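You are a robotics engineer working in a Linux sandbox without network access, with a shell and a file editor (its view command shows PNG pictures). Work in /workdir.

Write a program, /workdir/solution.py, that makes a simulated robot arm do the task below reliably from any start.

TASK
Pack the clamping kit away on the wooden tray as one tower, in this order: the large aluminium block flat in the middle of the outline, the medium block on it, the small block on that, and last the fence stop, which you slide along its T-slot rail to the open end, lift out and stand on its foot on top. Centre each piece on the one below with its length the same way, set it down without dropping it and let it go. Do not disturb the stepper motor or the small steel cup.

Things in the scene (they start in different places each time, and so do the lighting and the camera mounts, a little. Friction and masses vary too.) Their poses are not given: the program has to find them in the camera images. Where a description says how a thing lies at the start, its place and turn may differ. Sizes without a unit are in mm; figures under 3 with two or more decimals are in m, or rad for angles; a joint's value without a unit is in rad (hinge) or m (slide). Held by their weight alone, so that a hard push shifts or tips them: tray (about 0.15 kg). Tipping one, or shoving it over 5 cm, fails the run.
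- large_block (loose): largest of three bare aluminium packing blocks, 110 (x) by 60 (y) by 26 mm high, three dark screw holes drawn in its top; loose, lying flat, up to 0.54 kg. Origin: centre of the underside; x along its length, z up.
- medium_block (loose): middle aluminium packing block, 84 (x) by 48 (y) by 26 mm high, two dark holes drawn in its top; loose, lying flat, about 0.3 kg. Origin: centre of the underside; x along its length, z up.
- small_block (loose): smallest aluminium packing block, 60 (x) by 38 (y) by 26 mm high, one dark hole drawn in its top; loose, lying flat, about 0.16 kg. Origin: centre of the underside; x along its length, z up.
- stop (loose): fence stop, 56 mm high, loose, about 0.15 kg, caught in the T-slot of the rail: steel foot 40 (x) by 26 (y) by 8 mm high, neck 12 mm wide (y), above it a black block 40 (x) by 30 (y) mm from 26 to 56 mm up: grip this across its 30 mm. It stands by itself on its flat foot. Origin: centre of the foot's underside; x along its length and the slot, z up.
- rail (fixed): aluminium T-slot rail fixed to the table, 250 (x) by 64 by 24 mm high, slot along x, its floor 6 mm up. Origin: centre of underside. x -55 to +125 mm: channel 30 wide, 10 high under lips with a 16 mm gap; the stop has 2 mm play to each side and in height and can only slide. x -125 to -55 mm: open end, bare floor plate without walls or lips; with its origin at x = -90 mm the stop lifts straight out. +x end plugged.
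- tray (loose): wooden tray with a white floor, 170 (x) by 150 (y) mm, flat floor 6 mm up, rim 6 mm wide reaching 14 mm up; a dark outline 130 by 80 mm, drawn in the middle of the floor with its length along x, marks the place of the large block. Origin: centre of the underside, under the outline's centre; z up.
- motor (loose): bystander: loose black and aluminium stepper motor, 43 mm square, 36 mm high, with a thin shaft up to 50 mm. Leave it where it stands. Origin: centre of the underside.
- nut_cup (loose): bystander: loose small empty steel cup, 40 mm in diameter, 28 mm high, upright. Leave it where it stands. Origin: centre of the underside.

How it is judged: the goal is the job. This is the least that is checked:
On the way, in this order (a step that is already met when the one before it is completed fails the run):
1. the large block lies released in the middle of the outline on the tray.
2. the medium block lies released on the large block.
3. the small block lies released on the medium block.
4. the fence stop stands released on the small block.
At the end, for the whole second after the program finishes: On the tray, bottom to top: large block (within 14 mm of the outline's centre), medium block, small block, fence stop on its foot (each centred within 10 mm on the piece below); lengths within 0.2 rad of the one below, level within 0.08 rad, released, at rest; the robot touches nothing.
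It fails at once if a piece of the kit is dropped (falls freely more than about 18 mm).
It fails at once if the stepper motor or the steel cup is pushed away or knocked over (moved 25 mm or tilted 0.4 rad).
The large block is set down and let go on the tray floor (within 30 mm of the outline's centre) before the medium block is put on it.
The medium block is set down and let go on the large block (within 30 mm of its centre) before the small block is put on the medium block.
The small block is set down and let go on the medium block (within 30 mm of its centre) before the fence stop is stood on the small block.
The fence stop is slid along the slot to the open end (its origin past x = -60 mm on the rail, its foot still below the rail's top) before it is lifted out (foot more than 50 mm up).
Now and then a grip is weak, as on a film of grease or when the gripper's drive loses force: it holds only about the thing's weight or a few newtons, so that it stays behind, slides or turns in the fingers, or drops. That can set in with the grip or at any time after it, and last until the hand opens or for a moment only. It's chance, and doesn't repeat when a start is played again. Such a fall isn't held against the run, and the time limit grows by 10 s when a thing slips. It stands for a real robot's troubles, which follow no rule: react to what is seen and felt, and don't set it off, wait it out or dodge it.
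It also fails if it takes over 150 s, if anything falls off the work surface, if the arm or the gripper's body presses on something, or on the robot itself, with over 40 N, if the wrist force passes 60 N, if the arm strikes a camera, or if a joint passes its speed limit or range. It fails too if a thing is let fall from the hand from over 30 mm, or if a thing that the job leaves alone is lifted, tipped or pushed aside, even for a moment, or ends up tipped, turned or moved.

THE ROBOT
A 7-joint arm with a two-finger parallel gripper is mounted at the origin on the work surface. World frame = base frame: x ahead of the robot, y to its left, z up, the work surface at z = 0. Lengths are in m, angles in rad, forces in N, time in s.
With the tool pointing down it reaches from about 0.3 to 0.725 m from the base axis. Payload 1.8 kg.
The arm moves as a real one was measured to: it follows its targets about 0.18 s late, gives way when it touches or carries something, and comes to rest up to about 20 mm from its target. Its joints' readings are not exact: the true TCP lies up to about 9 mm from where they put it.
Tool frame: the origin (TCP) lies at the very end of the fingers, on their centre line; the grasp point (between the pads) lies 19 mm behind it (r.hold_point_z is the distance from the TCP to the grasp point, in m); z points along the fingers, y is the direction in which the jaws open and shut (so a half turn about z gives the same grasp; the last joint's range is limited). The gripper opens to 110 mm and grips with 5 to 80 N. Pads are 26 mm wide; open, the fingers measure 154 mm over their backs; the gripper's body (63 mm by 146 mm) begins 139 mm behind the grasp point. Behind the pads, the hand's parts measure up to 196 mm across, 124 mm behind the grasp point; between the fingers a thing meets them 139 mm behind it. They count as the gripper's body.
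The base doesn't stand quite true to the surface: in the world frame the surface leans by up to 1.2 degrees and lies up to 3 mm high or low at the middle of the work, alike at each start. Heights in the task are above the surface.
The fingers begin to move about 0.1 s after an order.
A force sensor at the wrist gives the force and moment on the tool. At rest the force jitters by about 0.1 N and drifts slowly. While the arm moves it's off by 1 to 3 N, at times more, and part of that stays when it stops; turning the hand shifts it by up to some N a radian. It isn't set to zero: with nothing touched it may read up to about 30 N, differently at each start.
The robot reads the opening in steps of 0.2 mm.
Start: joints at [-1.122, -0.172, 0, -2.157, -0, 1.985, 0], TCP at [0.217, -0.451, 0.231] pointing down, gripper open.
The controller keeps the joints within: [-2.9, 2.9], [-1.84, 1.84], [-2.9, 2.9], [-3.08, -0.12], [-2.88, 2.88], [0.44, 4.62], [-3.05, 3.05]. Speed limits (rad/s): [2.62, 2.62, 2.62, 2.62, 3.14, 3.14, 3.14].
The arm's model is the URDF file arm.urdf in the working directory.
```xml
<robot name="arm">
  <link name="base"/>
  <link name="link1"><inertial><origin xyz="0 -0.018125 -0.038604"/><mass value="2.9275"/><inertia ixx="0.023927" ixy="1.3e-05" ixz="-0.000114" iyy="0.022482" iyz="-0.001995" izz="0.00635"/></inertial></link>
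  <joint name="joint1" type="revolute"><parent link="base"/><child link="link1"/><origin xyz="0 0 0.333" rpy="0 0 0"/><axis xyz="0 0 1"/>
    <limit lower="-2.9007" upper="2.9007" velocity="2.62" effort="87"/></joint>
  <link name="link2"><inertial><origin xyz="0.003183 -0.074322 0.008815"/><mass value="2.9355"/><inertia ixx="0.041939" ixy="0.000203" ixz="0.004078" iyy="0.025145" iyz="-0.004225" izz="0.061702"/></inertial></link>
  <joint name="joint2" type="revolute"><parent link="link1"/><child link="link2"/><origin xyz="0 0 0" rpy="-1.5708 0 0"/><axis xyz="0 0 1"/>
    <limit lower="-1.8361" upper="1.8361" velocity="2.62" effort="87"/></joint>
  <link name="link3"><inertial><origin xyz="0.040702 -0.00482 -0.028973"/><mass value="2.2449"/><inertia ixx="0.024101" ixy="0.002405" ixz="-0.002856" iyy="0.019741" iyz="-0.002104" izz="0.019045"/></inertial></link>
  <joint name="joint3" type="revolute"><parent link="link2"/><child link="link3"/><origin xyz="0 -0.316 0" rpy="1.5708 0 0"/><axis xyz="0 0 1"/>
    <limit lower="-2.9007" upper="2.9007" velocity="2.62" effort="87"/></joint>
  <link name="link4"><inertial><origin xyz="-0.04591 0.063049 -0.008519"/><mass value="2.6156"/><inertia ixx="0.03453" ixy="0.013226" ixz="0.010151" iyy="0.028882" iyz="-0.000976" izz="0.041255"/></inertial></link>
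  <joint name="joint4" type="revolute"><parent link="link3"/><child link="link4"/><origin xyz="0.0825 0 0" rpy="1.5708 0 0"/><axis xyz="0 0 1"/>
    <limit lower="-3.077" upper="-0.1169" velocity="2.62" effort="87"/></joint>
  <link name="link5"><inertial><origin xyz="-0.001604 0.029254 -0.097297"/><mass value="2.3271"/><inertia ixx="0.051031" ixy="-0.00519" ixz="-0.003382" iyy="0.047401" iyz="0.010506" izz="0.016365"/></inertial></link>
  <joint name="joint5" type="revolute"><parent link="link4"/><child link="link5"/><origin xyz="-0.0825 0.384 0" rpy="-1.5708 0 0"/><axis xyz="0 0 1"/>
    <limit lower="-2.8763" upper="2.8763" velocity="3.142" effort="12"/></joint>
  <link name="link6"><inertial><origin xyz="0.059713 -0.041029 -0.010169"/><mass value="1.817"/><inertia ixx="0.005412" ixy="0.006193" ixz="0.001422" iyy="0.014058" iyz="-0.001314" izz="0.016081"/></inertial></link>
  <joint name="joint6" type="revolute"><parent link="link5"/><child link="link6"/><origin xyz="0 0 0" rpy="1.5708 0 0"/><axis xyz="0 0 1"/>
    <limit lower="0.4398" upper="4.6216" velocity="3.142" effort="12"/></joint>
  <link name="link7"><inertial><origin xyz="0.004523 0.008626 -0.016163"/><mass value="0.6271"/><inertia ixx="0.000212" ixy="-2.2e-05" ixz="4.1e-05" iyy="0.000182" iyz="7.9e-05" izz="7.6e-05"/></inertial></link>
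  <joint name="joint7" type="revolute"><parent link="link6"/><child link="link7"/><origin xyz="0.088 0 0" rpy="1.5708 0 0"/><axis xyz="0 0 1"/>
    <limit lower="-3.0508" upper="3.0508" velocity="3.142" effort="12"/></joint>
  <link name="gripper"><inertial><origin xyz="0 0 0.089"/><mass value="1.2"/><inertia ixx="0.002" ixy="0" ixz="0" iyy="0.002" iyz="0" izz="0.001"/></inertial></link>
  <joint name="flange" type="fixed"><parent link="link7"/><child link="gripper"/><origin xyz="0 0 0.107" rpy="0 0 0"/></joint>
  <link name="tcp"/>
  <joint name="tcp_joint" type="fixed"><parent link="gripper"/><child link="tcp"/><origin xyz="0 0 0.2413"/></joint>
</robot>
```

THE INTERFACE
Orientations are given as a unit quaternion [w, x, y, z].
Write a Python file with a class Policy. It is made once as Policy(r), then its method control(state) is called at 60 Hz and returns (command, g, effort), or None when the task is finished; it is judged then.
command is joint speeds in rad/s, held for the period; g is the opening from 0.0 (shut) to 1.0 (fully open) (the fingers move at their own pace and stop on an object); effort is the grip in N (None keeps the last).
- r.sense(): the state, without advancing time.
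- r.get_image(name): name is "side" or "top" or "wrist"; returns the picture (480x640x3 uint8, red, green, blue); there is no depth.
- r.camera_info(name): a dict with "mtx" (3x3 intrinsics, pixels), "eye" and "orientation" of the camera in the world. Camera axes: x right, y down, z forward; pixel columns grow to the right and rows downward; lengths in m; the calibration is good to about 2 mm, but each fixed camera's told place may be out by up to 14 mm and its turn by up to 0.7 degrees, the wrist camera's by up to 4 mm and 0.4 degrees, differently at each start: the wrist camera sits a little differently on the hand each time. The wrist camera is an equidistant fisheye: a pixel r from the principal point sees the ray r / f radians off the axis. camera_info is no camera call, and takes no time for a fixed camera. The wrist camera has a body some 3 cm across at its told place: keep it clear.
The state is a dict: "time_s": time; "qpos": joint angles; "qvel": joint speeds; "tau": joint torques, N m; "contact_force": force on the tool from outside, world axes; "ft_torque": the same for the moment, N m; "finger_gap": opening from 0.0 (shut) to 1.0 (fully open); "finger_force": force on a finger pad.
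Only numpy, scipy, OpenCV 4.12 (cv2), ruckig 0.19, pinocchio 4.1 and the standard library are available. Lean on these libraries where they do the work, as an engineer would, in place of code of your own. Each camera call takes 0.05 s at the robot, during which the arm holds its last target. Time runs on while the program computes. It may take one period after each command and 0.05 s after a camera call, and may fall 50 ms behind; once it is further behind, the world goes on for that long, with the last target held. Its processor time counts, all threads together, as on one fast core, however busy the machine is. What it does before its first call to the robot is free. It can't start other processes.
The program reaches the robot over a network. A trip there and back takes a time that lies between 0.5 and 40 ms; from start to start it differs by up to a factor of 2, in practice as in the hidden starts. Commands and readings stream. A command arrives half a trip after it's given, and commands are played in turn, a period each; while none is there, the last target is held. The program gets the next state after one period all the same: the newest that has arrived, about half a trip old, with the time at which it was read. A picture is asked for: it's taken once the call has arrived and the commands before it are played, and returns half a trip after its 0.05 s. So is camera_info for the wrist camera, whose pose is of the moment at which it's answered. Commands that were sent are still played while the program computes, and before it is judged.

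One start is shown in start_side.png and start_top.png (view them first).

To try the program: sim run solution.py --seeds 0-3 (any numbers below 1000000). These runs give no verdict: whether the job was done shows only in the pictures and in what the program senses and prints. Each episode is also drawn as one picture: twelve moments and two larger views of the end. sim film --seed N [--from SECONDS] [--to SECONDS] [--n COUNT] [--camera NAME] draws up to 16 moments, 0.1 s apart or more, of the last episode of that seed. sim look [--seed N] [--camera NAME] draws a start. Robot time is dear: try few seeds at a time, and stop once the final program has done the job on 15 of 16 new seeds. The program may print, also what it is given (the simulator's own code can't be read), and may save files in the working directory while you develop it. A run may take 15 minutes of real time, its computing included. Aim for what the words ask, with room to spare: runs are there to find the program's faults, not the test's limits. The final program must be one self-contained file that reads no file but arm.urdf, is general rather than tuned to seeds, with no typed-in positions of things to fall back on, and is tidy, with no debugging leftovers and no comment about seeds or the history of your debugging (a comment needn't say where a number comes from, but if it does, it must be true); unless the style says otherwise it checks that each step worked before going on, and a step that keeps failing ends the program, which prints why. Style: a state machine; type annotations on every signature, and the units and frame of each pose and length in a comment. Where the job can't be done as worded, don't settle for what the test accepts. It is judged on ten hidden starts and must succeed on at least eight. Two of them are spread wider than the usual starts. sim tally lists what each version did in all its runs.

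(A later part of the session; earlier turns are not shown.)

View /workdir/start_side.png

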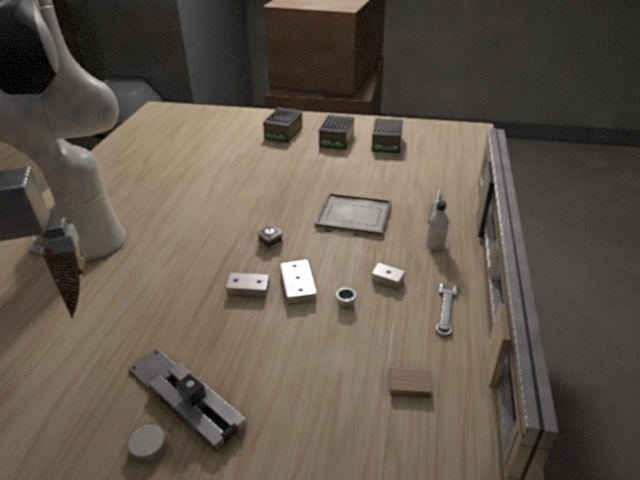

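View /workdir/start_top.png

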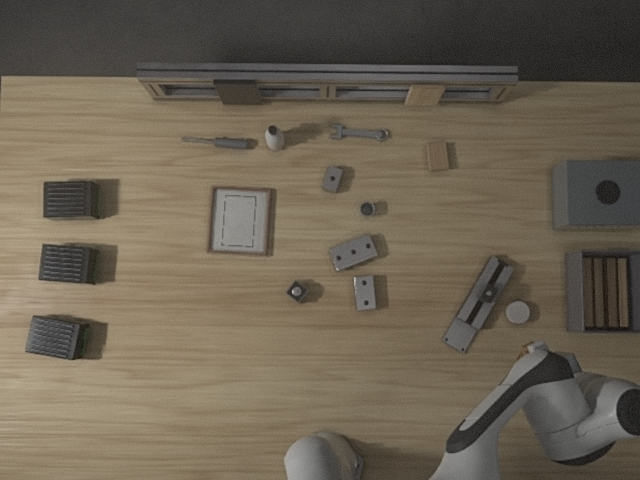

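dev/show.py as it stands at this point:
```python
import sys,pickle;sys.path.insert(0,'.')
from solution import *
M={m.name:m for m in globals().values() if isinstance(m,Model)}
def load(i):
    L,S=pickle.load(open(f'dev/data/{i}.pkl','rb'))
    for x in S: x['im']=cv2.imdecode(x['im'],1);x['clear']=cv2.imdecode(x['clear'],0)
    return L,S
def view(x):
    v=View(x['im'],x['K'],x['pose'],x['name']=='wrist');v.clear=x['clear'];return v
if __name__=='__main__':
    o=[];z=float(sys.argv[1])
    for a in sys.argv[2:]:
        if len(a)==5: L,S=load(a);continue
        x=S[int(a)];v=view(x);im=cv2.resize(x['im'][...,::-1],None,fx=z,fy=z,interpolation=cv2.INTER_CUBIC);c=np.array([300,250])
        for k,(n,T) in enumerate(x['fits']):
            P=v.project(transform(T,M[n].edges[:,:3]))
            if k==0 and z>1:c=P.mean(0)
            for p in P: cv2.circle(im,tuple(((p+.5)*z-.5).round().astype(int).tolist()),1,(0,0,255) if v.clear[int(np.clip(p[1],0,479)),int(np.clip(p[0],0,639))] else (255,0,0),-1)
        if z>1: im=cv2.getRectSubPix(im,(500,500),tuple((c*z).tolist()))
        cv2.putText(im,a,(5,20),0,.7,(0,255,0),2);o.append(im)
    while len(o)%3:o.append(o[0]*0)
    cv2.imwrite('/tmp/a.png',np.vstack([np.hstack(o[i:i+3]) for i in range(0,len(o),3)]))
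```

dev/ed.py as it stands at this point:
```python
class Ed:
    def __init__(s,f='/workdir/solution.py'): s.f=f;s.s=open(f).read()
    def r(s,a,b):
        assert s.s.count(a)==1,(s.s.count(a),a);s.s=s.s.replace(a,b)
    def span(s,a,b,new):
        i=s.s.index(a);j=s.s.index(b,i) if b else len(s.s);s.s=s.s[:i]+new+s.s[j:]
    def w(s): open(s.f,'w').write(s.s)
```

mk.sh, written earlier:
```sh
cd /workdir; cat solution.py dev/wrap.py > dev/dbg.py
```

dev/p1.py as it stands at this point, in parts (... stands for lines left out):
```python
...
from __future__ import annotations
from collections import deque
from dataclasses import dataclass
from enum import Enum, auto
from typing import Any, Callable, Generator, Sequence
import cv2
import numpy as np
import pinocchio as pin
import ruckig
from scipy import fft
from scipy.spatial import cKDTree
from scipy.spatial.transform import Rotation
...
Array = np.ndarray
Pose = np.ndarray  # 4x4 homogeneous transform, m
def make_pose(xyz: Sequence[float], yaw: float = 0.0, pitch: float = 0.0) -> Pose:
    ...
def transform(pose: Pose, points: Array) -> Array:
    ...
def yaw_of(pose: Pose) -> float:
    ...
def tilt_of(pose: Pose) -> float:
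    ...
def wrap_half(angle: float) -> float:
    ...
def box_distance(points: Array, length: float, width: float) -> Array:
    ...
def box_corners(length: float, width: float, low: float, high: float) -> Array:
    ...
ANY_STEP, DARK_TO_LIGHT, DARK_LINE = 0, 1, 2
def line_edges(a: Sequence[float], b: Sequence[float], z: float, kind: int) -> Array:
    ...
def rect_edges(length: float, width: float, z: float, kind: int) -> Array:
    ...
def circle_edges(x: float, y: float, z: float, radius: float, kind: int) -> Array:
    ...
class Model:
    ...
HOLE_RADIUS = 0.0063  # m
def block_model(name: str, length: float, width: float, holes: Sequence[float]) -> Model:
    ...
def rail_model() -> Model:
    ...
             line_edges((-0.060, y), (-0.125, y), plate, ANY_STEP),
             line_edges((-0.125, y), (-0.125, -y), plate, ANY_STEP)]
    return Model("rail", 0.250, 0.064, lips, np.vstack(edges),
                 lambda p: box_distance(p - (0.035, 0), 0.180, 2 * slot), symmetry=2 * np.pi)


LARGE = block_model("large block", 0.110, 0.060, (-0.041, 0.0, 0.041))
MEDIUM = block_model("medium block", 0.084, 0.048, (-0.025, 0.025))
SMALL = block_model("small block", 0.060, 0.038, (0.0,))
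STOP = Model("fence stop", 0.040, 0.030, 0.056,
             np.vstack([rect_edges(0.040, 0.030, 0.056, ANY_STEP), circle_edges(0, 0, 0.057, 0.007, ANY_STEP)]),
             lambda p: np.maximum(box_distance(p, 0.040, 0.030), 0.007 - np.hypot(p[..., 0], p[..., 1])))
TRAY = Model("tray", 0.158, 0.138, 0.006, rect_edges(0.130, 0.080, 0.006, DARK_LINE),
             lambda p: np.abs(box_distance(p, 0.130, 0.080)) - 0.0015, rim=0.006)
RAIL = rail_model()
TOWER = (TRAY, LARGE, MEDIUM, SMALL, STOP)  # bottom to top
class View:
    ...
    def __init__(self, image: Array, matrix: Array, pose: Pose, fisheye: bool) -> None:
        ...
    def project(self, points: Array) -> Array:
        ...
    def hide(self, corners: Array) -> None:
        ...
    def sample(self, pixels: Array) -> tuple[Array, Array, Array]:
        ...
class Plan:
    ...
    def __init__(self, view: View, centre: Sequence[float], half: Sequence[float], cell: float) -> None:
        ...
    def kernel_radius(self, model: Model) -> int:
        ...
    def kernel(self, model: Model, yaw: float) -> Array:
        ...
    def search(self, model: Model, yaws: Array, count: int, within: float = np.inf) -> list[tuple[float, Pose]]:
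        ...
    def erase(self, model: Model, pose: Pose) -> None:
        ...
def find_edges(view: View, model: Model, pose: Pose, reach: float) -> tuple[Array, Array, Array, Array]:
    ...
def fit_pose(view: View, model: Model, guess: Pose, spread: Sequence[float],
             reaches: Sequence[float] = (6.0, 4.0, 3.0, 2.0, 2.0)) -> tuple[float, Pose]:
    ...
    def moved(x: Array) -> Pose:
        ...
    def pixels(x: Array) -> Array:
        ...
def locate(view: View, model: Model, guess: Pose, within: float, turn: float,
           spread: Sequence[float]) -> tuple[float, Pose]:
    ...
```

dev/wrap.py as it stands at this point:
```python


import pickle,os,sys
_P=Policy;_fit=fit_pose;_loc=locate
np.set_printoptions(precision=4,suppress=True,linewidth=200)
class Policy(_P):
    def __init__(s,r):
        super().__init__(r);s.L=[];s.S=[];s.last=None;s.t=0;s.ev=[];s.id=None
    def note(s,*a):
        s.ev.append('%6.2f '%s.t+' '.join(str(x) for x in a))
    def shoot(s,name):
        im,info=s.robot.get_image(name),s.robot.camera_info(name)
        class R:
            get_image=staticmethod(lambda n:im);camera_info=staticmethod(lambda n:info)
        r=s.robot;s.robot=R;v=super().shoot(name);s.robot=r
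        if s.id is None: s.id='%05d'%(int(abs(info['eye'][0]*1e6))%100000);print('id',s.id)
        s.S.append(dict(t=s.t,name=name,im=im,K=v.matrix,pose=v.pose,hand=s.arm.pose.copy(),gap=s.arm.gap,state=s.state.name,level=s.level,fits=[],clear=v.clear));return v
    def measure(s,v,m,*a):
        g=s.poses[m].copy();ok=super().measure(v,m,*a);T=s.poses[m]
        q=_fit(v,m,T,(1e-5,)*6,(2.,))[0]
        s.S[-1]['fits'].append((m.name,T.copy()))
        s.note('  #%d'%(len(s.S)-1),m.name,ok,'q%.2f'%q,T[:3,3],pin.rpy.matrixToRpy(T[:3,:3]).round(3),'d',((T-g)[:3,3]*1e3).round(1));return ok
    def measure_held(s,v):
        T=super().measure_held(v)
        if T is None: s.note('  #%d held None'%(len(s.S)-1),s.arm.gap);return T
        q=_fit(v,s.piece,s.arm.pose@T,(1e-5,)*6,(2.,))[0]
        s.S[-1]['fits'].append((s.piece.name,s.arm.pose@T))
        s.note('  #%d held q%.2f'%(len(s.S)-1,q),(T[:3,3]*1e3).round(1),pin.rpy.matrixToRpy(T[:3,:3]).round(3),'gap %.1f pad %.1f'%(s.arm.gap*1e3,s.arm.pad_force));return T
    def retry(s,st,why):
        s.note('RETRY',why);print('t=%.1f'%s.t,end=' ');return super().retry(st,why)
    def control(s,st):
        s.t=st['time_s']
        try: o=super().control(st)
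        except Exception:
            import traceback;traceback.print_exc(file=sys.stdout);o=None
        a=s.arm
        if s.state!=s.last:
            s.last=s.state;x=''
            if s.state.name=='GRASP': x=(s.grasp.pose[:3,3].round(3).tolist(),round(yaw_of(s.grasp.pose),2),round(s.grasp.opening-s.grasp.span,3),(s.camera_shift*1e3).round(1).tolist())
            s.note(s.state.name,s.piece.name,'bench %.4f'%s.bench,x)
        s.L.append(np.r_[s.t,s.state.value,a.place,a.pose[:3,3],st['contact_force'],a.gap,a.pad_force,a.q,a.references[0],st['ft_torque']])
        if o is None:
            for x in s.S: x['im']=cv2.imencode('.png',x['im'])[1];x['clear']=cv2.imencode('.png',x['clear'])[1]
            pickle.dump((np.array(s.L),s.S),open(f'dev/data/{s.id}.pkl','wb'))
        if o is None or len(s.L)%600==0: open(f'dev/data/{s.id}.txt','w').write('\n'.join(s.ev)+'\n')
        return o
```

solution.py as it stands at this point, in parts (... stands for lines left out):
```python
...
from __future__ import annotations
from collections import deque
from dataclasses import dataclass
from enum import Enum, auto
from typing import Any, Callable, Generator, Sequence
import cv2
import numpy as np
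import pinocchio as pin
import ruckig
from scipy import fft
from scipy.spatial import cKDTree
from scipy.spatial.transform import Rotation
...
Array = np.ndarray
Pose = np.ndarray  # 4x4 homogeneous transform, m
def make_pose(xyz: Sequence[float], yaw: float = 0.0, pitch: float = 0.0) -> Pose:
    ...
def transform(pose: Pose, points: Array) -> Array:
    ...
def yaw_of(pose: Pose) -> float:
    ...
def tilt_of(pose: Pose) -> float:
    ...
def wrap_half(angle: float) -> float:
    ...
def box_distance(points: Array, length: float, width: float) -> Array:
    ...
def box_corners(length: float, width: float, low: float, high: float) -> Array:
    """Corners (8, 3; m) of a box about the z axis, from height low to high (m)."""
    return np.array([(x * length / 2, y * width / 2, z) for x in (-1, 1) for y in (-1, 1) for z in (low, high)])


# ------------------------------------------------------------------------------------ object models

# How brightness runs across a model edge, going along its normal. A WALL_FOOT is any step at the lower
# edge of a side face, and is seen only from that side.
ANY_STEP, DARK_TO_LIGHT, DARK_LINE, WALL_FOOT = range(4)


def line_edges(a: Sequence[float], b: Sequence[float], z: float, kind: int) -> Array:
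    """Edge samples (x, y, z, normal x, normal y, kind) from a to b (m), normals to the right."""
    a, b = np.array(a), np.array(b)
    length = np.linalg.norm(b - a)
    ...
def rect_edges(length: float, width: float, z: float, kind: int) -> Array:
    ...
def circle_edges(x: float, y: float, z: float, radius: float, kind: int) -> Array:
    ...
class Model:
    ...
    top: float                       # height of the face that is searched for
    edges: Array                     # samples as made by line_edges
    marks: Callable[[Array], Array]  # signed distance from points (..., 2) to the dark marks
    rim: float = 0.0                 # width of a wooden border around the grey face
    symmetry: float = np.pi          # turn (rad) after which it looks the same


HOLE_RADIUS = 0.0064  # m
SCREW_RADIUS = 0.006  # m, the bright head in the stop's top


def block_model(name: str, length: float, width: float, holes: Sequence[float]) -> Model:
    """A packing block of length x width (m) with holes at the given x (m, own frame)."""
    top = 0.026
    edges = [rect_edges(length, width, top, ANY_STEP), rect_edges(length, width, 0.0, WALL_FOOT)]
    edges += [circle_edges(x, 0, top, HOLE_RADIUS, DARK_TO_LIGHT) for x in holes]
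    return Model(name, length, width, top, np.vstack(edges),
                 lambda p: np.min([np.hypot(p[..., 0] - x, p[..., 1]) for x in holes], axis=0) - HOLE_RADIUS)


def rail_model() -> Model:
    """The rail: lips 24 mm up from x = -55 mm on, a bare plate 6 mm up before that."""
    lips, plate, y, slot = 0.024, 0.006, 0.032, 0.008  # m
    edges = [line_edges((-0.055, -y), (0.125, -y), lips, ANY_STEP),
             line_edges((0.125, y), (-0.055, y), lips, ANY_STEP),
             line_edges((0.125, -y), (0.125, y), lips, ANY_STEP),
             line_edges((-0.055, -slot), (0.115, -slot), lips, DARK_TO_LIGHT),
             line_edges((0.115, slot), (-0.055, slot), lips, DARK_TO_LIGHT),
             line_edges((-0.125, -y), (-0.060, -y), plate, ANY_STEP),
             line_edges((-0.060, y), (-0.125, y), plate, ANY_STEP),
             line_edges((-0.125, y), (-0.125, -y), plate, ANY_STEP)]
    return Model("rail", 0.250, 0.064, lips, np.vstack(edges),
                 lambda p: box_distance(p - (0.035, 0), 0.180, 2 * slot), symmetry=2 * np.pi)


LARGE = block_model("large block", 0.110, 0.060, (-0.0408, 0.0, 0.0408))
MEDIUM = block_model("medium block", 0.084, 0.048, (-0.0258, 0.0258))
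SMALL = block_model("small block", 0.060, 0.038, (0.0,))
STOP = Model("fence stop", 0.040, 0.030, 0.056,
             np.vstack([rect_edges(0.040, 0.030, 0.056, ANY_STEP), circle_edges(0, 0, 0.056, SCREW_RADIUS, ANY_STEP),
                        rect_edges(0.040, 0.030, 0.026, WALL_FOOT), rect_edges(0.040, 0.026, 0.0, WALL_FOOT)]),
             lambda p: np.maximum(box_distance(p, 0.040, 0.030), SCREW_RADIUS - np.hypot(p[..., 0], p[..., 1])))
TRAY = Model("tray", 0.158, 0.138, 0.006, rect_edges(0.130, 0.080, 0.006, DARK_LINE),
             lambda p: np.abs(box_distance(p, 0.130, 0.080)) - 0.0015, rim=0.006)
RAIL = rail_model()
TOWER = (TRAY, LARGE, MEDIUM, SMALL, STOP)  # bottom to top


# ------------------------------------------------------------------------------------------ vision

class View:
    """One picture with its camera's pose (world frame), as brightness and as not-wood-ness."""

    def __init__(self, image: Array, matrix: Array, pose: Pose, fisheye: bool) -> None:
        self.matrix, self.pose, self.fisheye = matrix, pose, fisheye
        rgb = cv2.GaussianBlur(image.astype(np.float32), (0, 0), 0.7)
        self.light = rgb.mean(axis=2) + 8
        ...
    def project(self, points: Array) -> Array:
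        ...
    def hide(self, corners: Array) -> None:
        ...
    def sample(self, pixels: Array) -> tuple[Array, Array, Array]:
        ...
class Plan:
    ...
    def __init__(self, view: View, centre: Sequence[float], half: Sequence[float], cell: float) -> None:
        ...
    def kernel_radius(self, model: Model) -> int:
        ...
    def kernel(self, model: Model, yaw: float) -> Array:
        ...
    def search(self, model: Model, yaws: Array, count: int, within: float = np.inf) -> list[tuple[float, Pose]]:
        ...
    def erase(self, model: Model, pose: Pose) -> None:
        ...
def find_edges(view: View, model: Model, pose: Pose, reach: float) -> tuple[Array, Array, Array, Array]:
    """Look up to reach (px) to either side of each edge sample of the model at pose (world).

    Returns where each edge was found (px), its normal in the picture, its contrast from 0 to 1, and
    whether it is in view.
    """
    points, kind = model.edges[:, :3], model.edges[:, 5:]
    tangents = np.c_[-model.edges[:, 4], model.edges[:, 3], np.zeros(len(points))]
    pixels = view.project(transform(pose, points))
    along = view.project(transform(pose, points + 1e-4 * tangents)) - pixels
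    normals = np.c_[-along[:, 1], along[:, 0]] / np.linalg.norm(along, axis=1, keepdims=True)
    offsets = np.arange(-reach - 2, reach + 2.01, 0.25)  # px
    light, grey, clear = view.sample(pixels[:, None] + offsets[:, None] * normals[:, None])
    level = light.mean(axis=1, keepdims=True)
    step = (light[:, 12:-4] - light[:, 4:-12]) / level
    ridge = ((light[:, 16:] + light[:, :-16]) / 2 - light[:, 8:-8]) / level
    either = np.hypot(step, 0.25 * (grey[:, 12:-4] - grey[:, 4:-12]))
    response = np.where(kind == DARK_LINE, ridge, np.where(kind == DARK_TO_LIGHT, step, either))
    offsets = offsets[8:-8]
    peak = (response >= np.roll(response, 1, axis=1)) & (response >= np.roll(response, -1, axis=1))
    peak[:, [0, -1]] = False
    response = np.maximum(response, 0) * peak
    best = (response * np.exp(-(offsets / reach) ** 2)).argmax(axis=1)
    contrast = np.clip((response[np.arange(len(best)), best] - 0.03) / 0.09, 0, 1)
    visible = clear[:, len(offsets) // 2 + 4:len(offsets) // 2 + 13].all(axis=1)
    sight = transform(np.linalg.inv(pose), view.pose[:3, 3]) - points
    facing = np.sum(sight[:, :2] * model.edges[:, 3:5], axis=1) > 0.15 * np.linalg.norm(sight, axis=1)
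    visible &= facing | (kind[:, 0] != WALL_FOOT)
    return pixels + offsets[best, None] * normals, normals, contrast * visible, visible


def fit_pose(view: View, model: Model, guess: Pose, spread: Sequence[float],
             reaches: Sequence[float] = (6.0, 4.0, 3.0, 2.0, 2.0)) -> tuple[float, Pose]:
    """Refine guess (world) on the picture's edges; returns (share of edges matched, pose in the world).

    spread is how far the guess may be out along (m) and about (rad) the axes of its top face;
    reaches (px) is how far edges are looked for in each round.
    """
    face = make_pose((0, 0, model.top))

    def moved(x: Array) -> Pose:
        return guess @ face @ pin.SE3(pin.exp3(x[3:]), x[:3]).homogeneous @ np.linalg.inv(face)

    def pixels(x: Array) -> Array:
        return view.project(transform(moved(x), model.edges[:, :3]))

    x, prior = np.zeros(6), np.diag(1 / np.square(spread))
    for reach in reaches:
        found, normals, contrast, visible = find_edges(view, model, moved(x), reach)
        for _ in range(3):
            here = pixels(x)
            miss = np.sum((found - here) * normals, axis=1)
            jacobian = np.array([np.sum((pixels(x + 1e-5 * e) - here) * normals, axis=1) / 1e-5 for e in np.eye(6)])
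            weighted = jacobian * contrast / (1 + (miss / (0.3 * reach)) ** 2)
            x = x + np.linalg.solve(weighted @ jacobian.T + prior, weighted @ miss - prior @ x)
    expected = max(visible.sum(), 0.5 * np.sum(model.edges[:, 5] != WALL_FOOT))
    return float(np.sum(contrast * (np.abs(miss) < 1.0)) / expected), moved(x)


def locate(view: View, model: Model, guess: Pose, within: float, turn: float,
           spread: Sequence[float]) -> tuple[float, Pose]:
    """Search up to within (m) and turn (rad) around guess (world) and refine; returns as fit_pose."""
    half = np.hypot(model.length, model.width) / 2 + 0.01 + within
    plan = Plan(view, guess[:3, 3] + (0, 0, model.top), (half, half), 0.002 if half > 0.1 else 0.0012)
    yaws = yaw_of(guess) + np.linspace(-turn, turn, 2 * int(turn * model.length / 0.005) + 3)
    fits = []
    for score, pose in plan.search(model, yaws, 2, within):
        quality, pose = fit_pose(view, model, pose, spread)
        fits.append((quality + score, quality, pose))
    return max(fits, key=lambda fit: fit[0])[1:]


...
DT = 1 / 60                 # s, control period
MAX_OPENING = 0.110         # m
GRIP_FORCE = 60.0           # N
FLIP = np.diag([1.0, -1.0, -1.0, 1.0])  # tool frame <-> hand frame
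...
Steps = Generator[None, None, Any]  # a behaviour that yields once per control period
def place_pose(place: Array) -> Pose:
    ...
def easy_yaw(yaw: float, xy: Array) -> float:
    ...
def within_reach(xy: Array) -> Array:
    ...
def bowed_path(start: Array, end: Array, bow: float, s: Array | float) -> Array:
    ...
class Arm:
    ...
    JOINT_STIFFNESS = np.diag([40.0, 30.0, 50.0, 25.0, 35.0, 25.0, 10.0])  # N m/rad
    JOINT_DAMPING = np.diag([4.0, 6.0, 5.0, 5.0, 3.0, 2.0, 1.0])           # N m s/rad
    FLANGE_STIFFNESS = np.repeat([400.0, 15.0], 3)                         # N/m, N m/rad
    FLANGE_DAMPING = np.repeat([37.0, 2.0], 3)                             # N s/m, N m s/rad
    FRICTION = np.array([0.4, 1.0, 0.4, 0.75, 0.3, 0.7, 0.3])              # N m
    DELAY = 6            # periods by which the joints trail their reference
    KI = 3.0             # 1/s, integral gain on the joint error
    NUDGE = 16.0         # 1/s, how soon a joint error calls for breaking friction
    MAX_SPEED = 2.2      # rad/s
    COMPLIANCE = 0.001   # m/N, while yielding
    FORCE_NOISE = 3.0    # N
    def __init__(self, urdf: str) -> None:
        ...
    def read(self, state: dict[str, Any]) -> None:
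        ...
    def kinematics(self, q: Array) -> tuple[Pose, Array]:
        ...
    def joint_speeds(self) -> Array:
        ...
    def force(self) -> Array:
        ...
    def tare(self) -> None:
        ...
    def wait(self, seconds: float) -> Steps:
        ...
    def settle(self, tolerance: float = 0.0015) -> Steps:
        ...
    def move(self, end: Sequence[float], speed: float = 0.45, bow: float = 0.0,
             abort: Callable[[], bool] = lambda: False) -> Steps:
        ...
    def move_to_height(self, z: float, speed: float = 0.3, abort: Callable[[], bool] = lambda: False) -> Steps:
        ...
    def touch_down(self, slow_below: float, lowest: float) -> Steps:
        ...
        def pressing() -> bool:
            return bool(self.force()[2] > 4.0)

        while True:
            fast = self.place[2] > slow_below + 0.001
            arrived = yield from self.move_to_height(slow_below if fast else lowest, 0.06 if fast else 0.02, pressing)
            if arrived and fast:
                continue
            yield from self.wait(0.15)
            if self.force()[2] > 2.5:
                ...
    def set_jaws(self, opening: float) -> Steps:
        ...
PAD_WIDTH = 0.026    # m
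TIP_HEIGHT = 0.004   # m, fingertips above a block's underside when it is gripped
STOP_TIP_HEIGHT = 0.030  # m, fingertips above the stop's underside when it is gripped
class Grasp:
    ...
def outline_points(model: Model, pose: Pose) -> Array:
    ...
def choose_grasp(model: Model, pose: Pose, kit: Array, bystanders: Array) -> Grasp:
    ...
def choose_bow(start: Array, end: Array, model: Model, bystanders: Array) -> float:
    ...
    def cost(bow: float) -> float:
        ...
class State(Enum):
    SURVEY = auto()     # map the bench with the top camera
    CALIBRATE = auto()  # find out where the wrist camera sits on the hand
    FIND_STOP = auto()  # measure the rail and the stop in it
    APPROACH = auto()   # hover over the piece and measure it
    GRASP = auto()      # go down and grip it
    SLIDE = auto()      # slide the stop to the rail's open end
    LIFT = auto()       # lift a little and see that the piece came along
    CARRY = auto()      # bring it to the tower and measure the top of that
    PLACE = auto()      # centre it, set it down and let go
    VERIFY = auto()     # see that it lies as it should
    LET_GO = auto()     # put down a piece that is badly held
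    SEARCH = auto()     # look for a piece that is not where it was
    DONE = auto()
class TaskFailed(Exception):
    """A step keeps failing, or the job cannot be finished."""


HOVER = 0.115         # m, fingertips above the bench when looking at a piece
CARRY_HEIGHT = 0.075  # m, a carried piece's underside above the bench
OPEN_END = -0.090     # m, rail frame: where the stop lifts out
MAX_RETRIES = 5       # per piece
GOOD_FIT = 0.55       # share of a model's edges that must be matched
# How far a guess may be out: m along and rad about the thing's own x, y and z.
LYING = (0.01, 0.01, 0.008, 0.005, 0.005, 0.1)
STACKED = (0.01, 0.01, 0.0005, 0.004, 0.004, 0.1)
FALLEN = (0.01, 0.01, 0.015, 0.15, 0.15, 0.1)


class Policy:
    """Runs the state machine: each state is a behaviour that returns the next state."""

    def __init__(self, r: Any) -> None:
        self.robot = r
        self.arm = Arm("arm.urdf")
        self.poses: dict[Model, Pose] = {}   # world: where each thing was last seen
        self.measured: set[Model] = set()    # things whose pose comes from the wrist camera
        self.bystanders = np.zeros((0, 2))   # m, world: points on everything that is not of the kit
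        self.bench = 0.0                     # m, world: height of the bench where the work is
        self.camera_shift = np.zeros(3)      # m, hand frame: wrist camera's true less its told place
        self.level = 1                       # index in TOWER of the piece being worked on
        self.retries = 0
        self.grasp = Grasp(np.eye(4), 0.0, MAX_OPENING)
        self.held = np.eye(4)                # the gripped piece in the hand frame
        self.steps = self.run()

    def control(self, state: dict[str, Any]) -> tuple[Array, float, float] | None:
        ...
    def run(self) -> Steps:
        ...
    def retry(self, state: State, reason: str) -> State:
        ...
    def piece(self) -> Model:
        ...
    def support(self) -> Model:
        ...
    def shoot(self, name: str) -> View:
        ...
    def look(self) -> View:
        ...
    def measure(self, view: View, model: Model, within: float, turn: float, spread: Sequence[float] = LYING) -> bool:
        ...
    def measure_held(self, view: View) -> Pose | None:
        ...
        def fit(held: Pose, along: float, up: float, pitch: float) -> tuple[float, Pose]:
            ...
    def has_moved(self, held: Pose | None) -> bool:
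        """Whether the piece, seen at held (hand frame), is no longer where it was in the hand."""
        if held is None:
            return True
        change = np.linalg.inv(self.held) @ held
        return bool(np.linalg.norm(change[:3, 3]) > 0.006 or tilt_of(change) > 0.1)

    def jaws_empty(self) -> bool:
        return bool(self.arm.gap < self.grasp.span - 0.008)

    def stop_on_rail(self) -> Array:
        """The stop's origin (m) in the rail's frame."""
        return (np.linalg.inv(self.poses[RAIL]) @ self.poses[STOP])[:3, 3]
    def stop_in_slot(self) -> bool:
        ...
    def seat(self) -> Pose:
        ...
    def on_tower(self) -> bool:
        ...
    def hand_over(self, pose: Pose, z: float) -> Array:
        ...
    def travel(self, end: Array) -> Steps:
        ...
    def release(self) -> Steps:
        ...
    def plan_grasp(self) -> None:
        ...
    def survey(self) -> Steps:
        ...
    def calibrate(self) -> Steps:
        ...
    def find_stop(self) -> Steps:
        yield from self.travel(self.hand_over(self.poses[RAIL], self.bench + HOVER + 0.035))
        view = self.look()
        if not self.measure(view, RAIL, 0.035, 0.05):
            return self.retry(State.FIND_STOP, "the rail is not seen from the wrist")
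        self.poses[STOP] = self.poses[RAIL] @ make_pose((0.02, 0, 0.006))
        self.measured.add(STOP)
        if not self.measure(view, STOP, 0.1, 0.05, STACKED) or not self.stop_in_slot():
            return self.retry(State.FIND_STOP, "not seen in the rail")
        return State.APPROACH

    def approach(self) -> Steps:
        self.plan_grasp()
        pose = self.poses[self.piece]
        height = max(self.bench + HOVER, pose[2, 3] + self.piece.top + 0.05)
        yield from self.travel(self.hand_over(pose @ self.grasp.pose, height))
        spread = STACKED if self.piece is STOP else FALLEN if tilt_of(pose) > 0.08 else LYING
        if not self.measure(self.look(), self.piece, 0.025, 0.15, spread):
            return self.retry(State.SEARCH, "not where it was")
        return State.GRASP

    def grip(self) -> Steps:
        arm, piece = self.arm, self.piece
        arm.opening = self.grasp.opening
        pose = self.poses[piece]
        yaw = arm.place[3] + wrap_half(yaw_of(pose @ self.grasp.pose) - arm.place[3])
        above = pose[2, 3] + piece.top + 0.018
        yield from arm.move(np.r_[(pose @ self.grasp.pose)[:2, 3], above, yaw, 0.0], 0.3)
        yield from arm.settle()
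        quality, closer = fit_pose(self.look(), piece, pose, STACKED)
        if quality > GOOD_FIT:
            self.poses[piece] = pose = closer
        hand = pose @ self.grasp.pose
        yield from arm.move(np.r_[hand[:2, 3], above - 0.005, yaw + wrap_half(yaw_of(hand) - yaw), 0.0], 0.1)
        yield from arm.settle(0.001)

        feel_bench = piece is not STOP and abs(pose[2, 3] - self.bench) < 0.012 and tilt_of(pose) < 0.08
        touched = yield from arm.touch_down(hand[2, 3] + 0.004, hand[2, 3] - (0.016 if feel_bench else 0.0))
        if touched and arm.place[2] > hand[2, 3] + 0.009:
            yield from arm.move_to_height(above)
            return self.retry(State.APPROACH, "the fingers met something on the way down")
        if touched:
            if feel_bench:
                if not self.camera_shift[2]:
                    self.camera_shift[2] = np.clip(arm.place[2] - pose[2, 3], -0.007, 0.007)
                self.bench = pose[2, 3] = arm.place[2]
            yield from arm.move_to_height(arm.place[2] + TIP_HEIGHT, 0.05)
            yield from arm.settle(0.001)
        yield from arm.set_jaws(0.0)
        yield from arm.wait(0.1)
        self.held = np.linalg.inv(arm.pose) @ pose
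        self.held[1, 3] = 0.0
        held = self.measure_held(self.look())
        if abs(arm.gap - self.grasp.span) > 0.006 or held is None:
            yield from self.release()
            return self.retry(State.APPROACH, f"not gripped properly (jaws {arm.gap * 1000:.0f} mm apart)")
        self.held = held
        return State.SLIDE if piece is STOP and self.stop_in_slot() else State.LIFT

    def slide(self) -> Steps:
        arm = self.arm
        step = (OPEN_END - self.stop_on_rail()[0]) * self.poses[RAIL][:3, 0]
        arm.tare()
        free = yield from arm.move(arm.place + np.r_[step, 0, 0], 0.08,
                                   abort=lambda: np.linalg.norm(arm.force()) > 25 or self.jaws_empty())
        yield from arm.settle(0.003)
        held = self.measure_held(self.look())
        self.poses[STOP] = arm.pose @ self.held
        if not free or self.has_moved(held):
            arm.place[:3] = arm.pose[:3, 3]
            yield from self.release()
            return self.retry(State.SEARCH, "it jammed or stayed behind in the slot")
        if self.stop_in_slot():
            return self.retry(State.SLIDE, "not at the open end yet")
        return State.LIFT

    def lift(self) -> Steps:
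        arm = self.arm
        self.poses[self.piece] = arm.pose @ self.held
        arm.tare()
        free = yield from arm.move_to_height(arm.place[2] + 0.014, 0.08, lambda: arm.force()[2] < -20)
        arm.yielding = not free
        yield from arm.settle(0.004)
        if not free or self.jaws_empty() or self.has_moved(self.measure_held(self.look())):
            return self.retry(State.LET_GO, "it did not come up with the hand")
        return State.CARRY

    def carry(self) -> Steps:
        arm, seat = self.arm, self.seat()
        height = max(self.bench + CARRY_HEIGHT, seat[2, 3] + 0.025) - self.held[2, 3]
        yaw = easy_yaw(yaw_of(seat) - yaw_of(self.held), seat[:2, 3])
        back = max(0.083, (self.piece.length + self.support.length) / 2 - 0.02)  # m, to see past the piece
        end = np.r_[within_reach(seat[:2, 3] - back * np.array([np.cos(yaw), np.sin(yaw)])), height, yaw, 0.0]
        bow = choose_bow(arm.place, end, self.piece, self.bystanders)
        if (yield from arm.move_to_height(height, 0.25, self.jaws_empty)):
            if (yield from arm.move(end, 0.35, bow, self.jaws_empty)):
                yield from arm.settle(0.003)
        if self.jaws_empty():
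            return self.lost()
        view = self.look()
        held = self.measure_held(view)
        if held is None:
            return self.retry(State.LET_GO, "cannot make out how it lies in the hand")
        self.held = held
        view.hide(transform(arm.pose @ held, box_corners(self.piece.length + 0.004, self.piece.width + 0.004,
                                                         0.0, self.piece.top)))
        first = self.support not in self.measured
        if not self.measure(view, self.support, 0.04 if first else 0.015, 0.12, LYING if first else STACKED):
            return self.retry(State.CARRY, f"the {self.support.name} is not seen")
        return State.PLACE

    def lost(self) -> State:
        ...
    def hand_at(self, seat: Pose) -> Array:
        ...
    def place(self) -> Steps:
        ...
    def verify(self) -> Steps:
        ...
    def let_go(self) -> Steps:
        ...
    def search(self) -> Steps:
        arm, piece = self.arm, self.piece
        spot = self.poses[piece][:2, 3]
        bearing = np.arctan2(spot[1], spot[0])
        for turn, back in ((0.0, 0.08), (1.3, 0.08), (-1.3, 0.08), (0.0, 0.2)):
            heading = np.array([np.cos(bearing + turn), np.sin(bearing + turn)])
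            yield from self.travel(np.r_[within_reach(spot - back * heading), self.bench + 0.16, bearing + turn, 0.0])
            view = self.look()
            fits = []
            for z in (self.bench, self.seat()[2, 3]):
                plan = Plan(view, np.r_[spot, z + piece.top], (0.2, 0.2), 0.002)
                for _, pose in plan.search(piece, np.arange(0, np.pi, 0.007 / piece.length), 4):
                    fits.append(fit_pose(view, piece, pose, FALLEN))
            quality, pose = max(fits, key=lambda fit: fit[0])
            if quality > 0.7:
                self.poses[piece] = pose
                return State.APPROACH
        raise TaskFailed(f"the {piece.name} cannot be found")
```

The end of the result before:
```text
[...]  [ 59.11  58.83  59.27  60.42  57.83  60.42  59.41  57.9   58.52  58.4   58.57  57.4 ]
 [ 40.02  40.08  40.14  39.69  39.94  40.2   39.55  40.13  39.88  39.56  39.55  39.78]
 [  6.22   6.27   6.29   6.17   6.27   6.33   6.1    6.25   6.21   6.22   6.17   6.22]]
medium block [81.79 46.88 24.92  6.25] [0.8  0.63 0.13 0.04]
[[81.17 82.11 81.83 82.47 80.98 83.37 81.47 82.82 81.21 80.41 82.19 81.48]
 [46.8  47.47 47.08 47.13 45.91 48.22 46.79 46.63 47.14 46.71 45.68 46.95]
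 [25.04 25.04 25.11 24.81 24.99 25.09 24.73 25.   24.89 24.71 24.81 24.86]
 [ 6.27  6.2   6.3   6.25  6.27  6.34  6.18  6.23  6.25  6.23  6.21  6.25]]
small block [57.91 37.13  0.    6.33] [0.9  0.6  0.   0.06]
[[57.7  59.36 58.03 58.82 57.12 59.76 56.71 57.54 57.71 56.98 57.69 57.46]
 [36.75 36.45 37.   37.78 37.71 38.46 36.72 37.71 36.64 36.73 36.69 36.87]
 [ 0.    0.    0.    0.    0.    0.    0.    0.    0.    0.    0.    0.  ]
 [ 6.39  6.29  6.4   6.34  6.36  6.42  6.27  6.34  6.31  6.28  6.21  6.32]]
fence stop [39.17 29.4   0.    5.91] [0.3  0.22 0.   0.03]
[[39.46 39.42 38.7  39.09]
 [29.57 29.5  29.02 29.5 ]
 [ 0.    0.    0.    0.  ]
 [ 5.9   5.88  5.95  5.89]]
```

```bash
cd /workdir; cat > dev/px.py <<'E'
import sys;sys.path.insert(0,'dev');sys.path.insert(0,'.')
from show import *
np.set_printoptions(precision=2,suppress=True,linewidth=200)
for id in sys.argv[1:]:
  L,S=load(id)
  for i,x in enumerate(S):
    if x['gap']>.06 or not x['fits'] or x['fits'][0][0]!=TOWER[x['level']].name:continue
    m=TOWER[x['level']];v=view(x);v.clear[:400]=1;T=x['fits'][0][1];o=[]
    for hx in {LARGE:(-.04,.04),MEDIUM:(-.025,.025)}.get(m,(0,)):
      mm=Model('h',.01,.01,0,circle_edges(0,0,0,.006,ANY_STEP),None)
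      q,T2=fit_pose(v,mm,T@make_pose((hx,0,m.top)),(.01,.01,.02,1e-5,1e-5,1e-5),(3.,2.,2.));o+=list(v.project(T2[:3,3]))
    g=x['im'].astype('f4').mean(2)[400:480]
    if x['state']=='GRASP': o0=np.array(o);g0=g;print();print(id,m.name,end=': ')
    else: print(x['state'][0],np.array(o)-o0,end=' ')
E
python3 dev/px.py 48685 20269 17480 27801
```

```text

48685 large block: L [-0.    0.02  0.12 -0.07] C [ 0.02 -0.02  0.   -0.21] P [-0.01 -0.01 -0.01 -0.17] 
48685 medium block: L [-0.02  0.08  0.02 -0.03] C [-0.21 -0.03 -0.34 -0.08] P [-0.23 -0.02 -0.35  0.03] P [-0.17 -0.03 -0.29 -0.09] P [-0.17  0.02 -0.28 -0.07] 
48685 small block: L [0.08 0.03] C [ 0.11 -0.02] P [ 0.15 -0.03] 
48685 fence stop: S [ 0.02 -0.15] L [ 0.07 -0.16] C [-0.13 -0.05] P [-0.17 -0.03] 
48685 fence stop: L [ 0.22 -0.1 ] C [ 0.28 -0.12] P [ 0.35 -0.04] 
20269 large block: L [-0.05 -0.02  0.02  0.03] C [ 0.16 -0.04  0.34 -0.09] P [ 0.19  0.    0.32 -0.02] 
20269 medium block: L [-0.01 -0.01  0.01 -0.  ] C [ 0.19 -0.15  0.48 -0.11] P [ 0.27 -0.11  0.47 -0.11] 
20269 small block: L [-0.1  -0.27] C [-0.16 -0.12] P [-0.16 -0.16] 
20269 fence stop: S [-0.05 -0.05] L [-0.04 -0.06] C [0.21 0.04] P [ 0.16 -0.03] 
17480 large block: L [ 1.36 -9.37  1.9  -4.11] 
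17480 large block: L [-0.08 -0.06  0.06  0.  ] C [ 0.3   0.06  0.36 -0.07] P [ 0.34  0.07  0.37 -0.02] 
17480 medium block: L [-0.06 -0.04  0.    0.04] C [-0.05  0.19  0.1   0.2 ] P [-0.04  0.09  0.08  0.14] 
17480 small block: L [-0.04 -0.08] C [ 0.09 -0.03] P [ 0.02 -0.04] 
17480 small block: L [-0.02 -0.09] C [-0.04 -0.07] P [-0.05 -0.09] 
17480 fence stop: S [ 0.06 -0.02] L [-0.02 -0.06] C [ 0.27 -0.19] P [ 0.23 -0.16] 
27801 large block: L [ 0.   -0.1  -0.06  0.03] C [-0.04 -0.13 -0.09 -0.09] P [ 0.03 -0.14 -0.12 -0.03] 
27801 medium block: L [0.02 0.   0.03 0.03] C [-0.11  0.44 -0.17  0.35] P [-0.07  0.45 -0.14  0.38] 
27801 small block: L [ 0.03 -0.  ] C [-0.22  0.23] P [-0.17  0.12] P [-0.21  0.2 ] 
27801 fence stop: S [ 0.02 -0.06] L [ 0.06 -0.05] C [-0.36  0.01] P [-0.37 -0.  ]
```

```bash
cd /workdir; python3 - <<'E'
import sys;sys.path.insert(0,'dev')
from ed import Ed
e=Ed()
e.r("""# How brightness runs across a model edge, going along its normal. A WALL_FOOT is any step at the lower
# edge of a side face, and is seen only from that side.
ANY_STEP, DARK_TO_LIGHT, DARK_LINE, WALL_FOOT = range(4)""","""# How brightness runs across a model edge, going along its normal. A WALL_FOOT is any step at the lower
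# edge of a side face, and is seen only from that side. HOLE and SCREW are the rims of round marks.
ANY_STEP, DARK_TO_LIGHT, DARK_LINE, WALL_FOOT, HOLE, SCREW = range(6)""")
e.r("HOLE_RADIUS = 0.0064  # m\n","# Sizes of marks and bevels are as measured in wrist pictures.\nHOLE_RADIUS = 0.00625  # m\n")
e.r("SCREW_RADIUS = 0.006  #","SCREW_RADIUS = 0.006   #")
e.r("edges = [rect_edges(length, width, top, ANY_STEP), rect_edges(length, width, 0.0, WALL_FOOT)]","edges = [rect_edges(length - 0.0018, width - 0.001, top, ANY_STEP),  # less the bevel\n             rect_edges(length, width, 0.001, WALL_FOOT)]")
e.r("HOLE_RADIUS, DARK_TO_LIGHT)","HOLE_RADIUS, HOLE)");e.r("SCREW_RADIUS, ANY_STEP)","SCREW_RADIUS, SCREW)")
e.r("(-0.0408, 0.0, 0.0408)","(-0.040, 0.0, 0.040)");e.r("(-0.0258, 0.0258)","(-0.025, 0.025)")
e.r("rect_edges(0.040, 0.030, 0.056, ANY_STEP)","rect_edges(0.0393, 0.0294, 0.056, ANY_STEP)")
e.r("rect_edges(0.130, 0.080, 0.006, DARK_LINE)","rect_edges(0.1283, 0.0783, 0.006, DARK_LINE)");e.r("box_distance(p, 0.130, 0.080)","box_distance(p, 0.128, 0.078)")
e.r("np.where(kind == DARK_TO_LIGHT, step, either)","np.where(np.isin(kind, (DARK_TO_LIGHT, HOLE)), step, either)")
e.r("""    x, prior = np.zeros(6)""","""    trust = np.select([model.edges[:, 5] >= HOLE, model.edges[:, 5] == WALL_FOOT], [2.0, 0.5], 1.0)
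    x, prior = np.zeros(6)""")
e.r("weighted = jacobian * contrast /","weighted = jacobian * trust * contrast /")
e.r('''

def locate(''','''

def fit_leaning(view: View, model: Model, guess: Pose) -> tuple[float, Pose]:
    """As fit_pose, for a thing that may lean on something: it is taken to be level unless it clearly isn't."""
    face = transform(guess, np.array([0, 0, model.top]))
    level = fit_pose(view, model, make_pose(face - (0, 0, model.top), yaw_of(guess)), LYING)
    if level[0] > 0.8:
        return level
    lower = make_pose((0, 0, -model.top))
    starts = [guess] + [make_pose(face, yaw_of(guess)) @ pin.SE3(pin.exp3(np.array(tilt)), np.zeros(3)).homogeneous @ lower
                        for tilt in ((0.3, 0, 0), (-0.3, 0, 0), (0, 0.3, 0), (0, -0.3, 0))]
    leaning = max((fit_pose(view, model, start, LEANING) for start in starts), key=lambda fit: fit[0])
    return leaning if leaning[0] > level[0] + 0.15 else level


def locate(''')
e.span("# How far a guess may be out","class Policy","\n\n")
e.r('''class View:''','''# How far a guess may be out: m along and rad about the thing's own x, y and z.
LYING = (0.01, 0.01, 0.008, 0.005, 0.005, 0.1)
STACKED = (0.01, 0.01, 0.0005, 0.004, 0.004, 0.1)
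LEANING = (0.01, 0.01, 0.015, 0.15, 0.15, 0.1)


class View:''')
e.span('    def measure_held','    def jaws_empty','''    def fit_held(self, view: View, held: Pose, along: float, up: float, pitch: float) -> tuple[float, Pose]:
        """Fit the piece from a guess held (hand frame); returns (share matched, pose in the hand frame).

        The jaws leave it free only to shift along (m) and up (m) and to pitch (rad), by about these amounts.
        """
        lengthwise = abs(held[0, 0]) > abs(held[0, 1])
        spread = (along, 0.002, up, 0.002, pitch, 0.005) if lengthwise else (0.002, along, up, pitch, 0.002, 0.005)
        quality, pose = fit_pose(view, self.piece, self.arm.pose @ held, spread)
        return quality, np.linalg.inv(self.arm.pose) @ pose

    def mark_rims(self, view: View) -> tuple[Array, Array]:
        """Where the rims of the held piece's round marks are (px), and how well each would show a slip."""
        found, normals, contrast, _ = find_edges(view, self.piece, self.arm.pose @ self.held, 3.0)
        return found, contrast * np.abs(normals[:, 1]) * (self.piece.edges[:, 5] >= HOLE)

    def hold(self, view: View, held: Pose) -> None:
        """Note that the piece is at held (hand frame), and how that looks."""
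        self.held = held
        self.held_rims = self.mark_rims(view)

    def has_slipped(self, view: View) -> bool:
        """Whether the piece has moved in the hand: while it is firmly held, its marks stay on the same pixels."""
        (before, weights), (now, seen) = self.held_rims, self.mark_rims(view)
        same = (np.linalg.norm(now - before, axis=1) < 1.1) & (seen > 0)
        return bool(weights @ same <= 0.5 * weights.sum())

    def track_held(self, view: View) -> bool:
        """Bring the piece's pose in the hand up to date; False if it has slipped and cannot be made out."""
        if not self.has_slipped(view):
            return True
        pads = make_pose((0, 0, 0.012))
        guesses = [pads @ make_pose((x, 0, z), 0, pitch) @ np.linalg.inv(pads) @ self.held
                   for pitch in np.arange(-0.9, 0.91, 0.1) for z in (0, -0.006, -0.012, -0.018)
                   for x in (-0.005, 0, 0.005)]
        guesses.sort(key=lambda guess: -find_edges(view, self.piece, self.arm.pose @ guess, 3.0)[2].sum())
        quality, held = max((self.fit_held(view, guess, 0.01, 0.005, 0.03) for guess in [self.held, *guesses[:6]]),
                            key=lambda fit: fit[0])
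        if quality > GOOD_FIT:
            self.hold(view, held)
        return quality > GOOD_FIT

''')
e.r("""        self.steps = self.run()""","""        self.held_rims = np.zeros((0, 2)), np.zeros(0)  # how it looks there, see mark_rims
        self.steps = self.run()""")
e.r("""        spread = STACKED if self.piece is STOP else FALLEN if tilt_of(pose) > 0.08 else LYING
        if not self.measure(self.look(), self.piece, 0.025, 0.15, spread):
            return self.retry(State.SEARCH, "not where it was")
""","""        view = self.look()
        if tilt_of(pose) > LEANS:
            quality, self.poses[self.piece] = fit_leaning(view, self.piece, pose)
            seen = quality > GOOD_FIT
        else:
            seen = self.measure(view, self.piece, 0.025, 0.15, STACKED if self.piece in self.measured else LYING)
        if not seen:
            return self.retry(State.SEARCH, "not where it was")
""")
e.r("GOOD_FIT = 0.55 ","LEANS = 0.08          # rad, tilt beyond which a piece is not lying flat\nGOOD_FIT = 0.55 ")
e.r("and tilt_of(pose) < 0.08","and tilt_of(pose) < LEANS")
e.span("        self.held = np.linalg.inv(arm.pose) @ pose","        return State.SLIDE if","""        # The jaws have centred the piece and squared it up; only its pitch between them is left.
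        held = np.linalg.inv(arm.pose) @ pose
        quarter_turns = round(yaw_of(held) / (np.pi / 2))
        held = (make_pose((held[0, 3], 0, held[2, 3]), 0, np.arctan2(held[0, 2], held[2, 2]))
                @ make_pose((0, 0, 0), quarter_turns * np.pi / 2))
        view = self.look()
        quality, held = self.fit_held(view, held, 0.003, *((0.005, 0.05) if tilt_of(pose) > LEANS else (0.0002, 0.002)))
        if abs(arm.gap - self.grasp.span + 0.002) > 0.005 or quality < 0.4:
            yield from self.release()
            return self.retry(State.APPROACH, f"not gripped properly (jaws {arm.gap * 1000:.0f} mm apart)")
        self.hold(view, held)
""")
e.r("""        held = self.measure_held(self.look())
        self.poses[STOP] = arm.pose @ self.held
        if not free or self.has_moved(held):""","""        self.poses[STOP] = arm.pose @ self.held
        if not free or self.has_slipped(self.look()):""")
e.r("""        if not free or self.jaws_empty() or self.has_moved(self.measure_held(self.look())):
            return self.retry(State.LET_GO, "it did not come up with the hand")
""","""        if not free or self.jaws_empty() or self.has_slipped(self.look()):
            return self.retry(State.LET_GO, "it did not come up with the hand")
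        if arm.pad_force < 0.5 * GRIP_FORCE:
            return self.retry(State.LET_GO, "the grip has lost its force")
""")
e.r("""        held = self.measure_held(view)
        if held is None:
            return self.retry(State.LET_GO, "cannot make out how it lies in the hand")
        self.held = held
        view.hide(transform(arm.pose @ held, box_corners(self.piece.length + 0.004, self.piece.width + 0.004,
                                                         0.0, self.piece.top)))
""","""        if not self.track_held(view):
            return self.retry(State.LET_GO, "cannot make out how it lies in the hand")
        body = box_corners(self.piece.length + 0.004, self.piece.width + 0.004, 0.0, self.piece.top)
        view.hide(transform(arm.pose @ self.held, body))
""")
e.r("""            held = self.measure_held(self.look())
            if held is not None:
                self.held = held
""","""            self.track_held(self.look())
""")
e.r("fits.append(fit_pose(view, piece, pose, FALLEN))","fits.append(fit_leaning(view, piece, pose))")
e.r("return bool(self.force()[2] > 4.0)","return bool(self.force()[2] > 3.0)")
e.r("if self.force()[2] > 2.5:","if self.force()[2] > 2.0 and self.pose[2, 3] > self.place[2]:")
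e.w()
e=Ed('/workdir/dev/wrap.py')
e.span("    def measure_held","    def retry","""    def hold(s,v,T):
        super().hold(v,T)
        q=_fit(v,s.piece,s.arm.pose@T,(1e-5,)*6,(2.,))[0]
        s.S[-1]['fits'].append((s.piece.name,s.arm.pose@T))
        s.note('  #%d held q%.2f'%(len(s.S)-1,q),(T[:3,3]*1e3).round(1),pin.rpy.matrixToRpy(T[:3,:3]).round(3),'gap %.1f pad %.1f'%(s.arm.gap*1e3,s.arm.pad_force))
    def has_slipped(s,v):
        (b,w),(n,se)=s.held_rims,s.mark_rims(v);o=super().has_slipped(v)
        s.note('  #%d slip'%(len(s.S)-1),o,'%.2f of %.1f'%(w@((np.linalg.norm(n-b,axis=1)<1.1)&(se>0))/w.sum(),w.sum()),'gap %.1f pad %.1f'%(s.arm.gap*1e3,s.arm.pad_force));return o
""");e.w()
E
sh dev/mk.sh; sim run dev/dbg.py --seeds 1,13,18,20,27,29 | grep -v drawn
```

```text
seed 1: ran (68.66 s, 1.98 s of it while the program computed)
  peaks (forces smoothed over 0.04 s; joint_speed as a share of its limit): {'wrist_N': 8.1, 'joint_speed': 0.54}
  printed:
    id 20269
    large block is on the tray, 4.1 mm and 0.003 rad off
    medium block is on the large block, 4.5 mm and 0.000 rad off
    small block is on the medium block, 4.4 mm and 0.002 rad off
    fence stop is on the small block, 3.9 mm and 0.021 rad off
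    The tower stands.
seed 13: ran (65.33 s, 2.09 s of it while the program computed)
  peaks (forces smoothed over 0.04 s; joint_speed as a share of its limit): {'wrist_N': 7.0, 'joint_speed': 0.58}
  printed:
    id 60149
    large block is on the tray, 3.2 mm and 0.002 rad off
    medium block is on the large block, 4.0 mm and 0.012 rad off
    small block is on the medium block, 3.6 mm and 0.010 rad off
    fence stop is on the small block, 5.7 mm and 0.000 rad off
    The tower stands.
seed 18: ran (128.65 s, 4.54 s of it while the program computed)
  peaks (forces smoothed over 0.04 s; joint_speed as a share of its limit): {'wrist_N': 8.34, 'joint_speed': 0.5}
  printed:
    id 48038
    t=20.0 large block: it lies 7.2 mm and 0.03 rad off; going on with APPROACH
    t=20.7 large block: not where it was; going on with SEARCH
    t=35.6 large block: it lies 10.2 mm and 0.01 rad off; going on with APPROACH
    t=48.4 large block: not seen on the tower; going on with SEARCH
    t=63.1 large block: it lies 10.1 mm and 0.01 rad off; going on with APPROACH
    large block is on the tray, 3.2 mm and 0.029 rad off
    t=91.9 medium block: not seen on the tower; going on with SEARCH
    t=105.7 medium block: it lies 8.8 mm and 0.01 rad off; going on with APPROACH
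    t=111.0 medium block: not gripped properly (jaws 68 mm apart); going on with APPROACH
    t=116.0 medium block: not gripped properly (jaws 68 mm apart); going on with APPROACH
    t=121.0 medium block: not gripped properly (jaws 68 mm apart); going on with APPROACH
    t=126.0 Giving up in GRASP: medium block: not gripped properly (jaws 68 mm apart), after 5 retries
seed 20: ran (73.56 s, 3.23 s of it while the program computed)
  peaks (forces smoothed over 0.04 s; joint_speed as a share of its limit): {'wrist_N': 7.16, 'joint_speed': 0.49}
  printed:
    id 57772
    t=21.0 large block: it lies 12.1 mm and 0.00 rad off; going on with APPROACH
    t=26.9 large block: not gripped properly (jaws 80 mm apart); going on with APPROACH
    t=27.8 large block: not where it was; going on with SEARCH
    t=43.2 large block: not seen on the tower; going on with SEARCH
    t=58.6 large block: it lies 11.9 mm and 0.00 rad off; going on with APPROACH
    t=71.6 Giving up in VERIFY: large block: not seen on the tower, after 5 retries
seed 27: ran (67.78 s, 1.63 s of it while the program computed)
  peaks (forces smoothed over 0.04 s; joint_speed as a share of its limit): {'wrist_N': 7.31, 'joint_speed': 0.48}
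  printed:
    id 37954
    large block is on the tray, 4.8 mm and 0.002 rad off
    medium block is on the large block, 4.7 mm and 0.000 rad off
    small block is on the medium block, 3.5 mm and 0.019 rad off
    fence stop is on the small block, 5.3 mm and 0.003 rad off
    The tower stands.
seed 29: ran (67.33 s, 1.4 s of it while the program computed)
  peaks (forces smoothed over 0.04 s; joint_speed as a share of its limit): {'wrist_N': 6.64, 'joint_speed': 0.62}
  printed:
    id 65091
    large block is on the tray, 2.6 mm and 0.002 rad off
    medium block is on the large block, 2.5 mm and 0.009 rad off
    small block is on the medium block, 1.2 mm and 0.012 rad off
    fence stop is on the small block, 4.5 mm and 0.043 rad off
    The tower stands.
6 run
```

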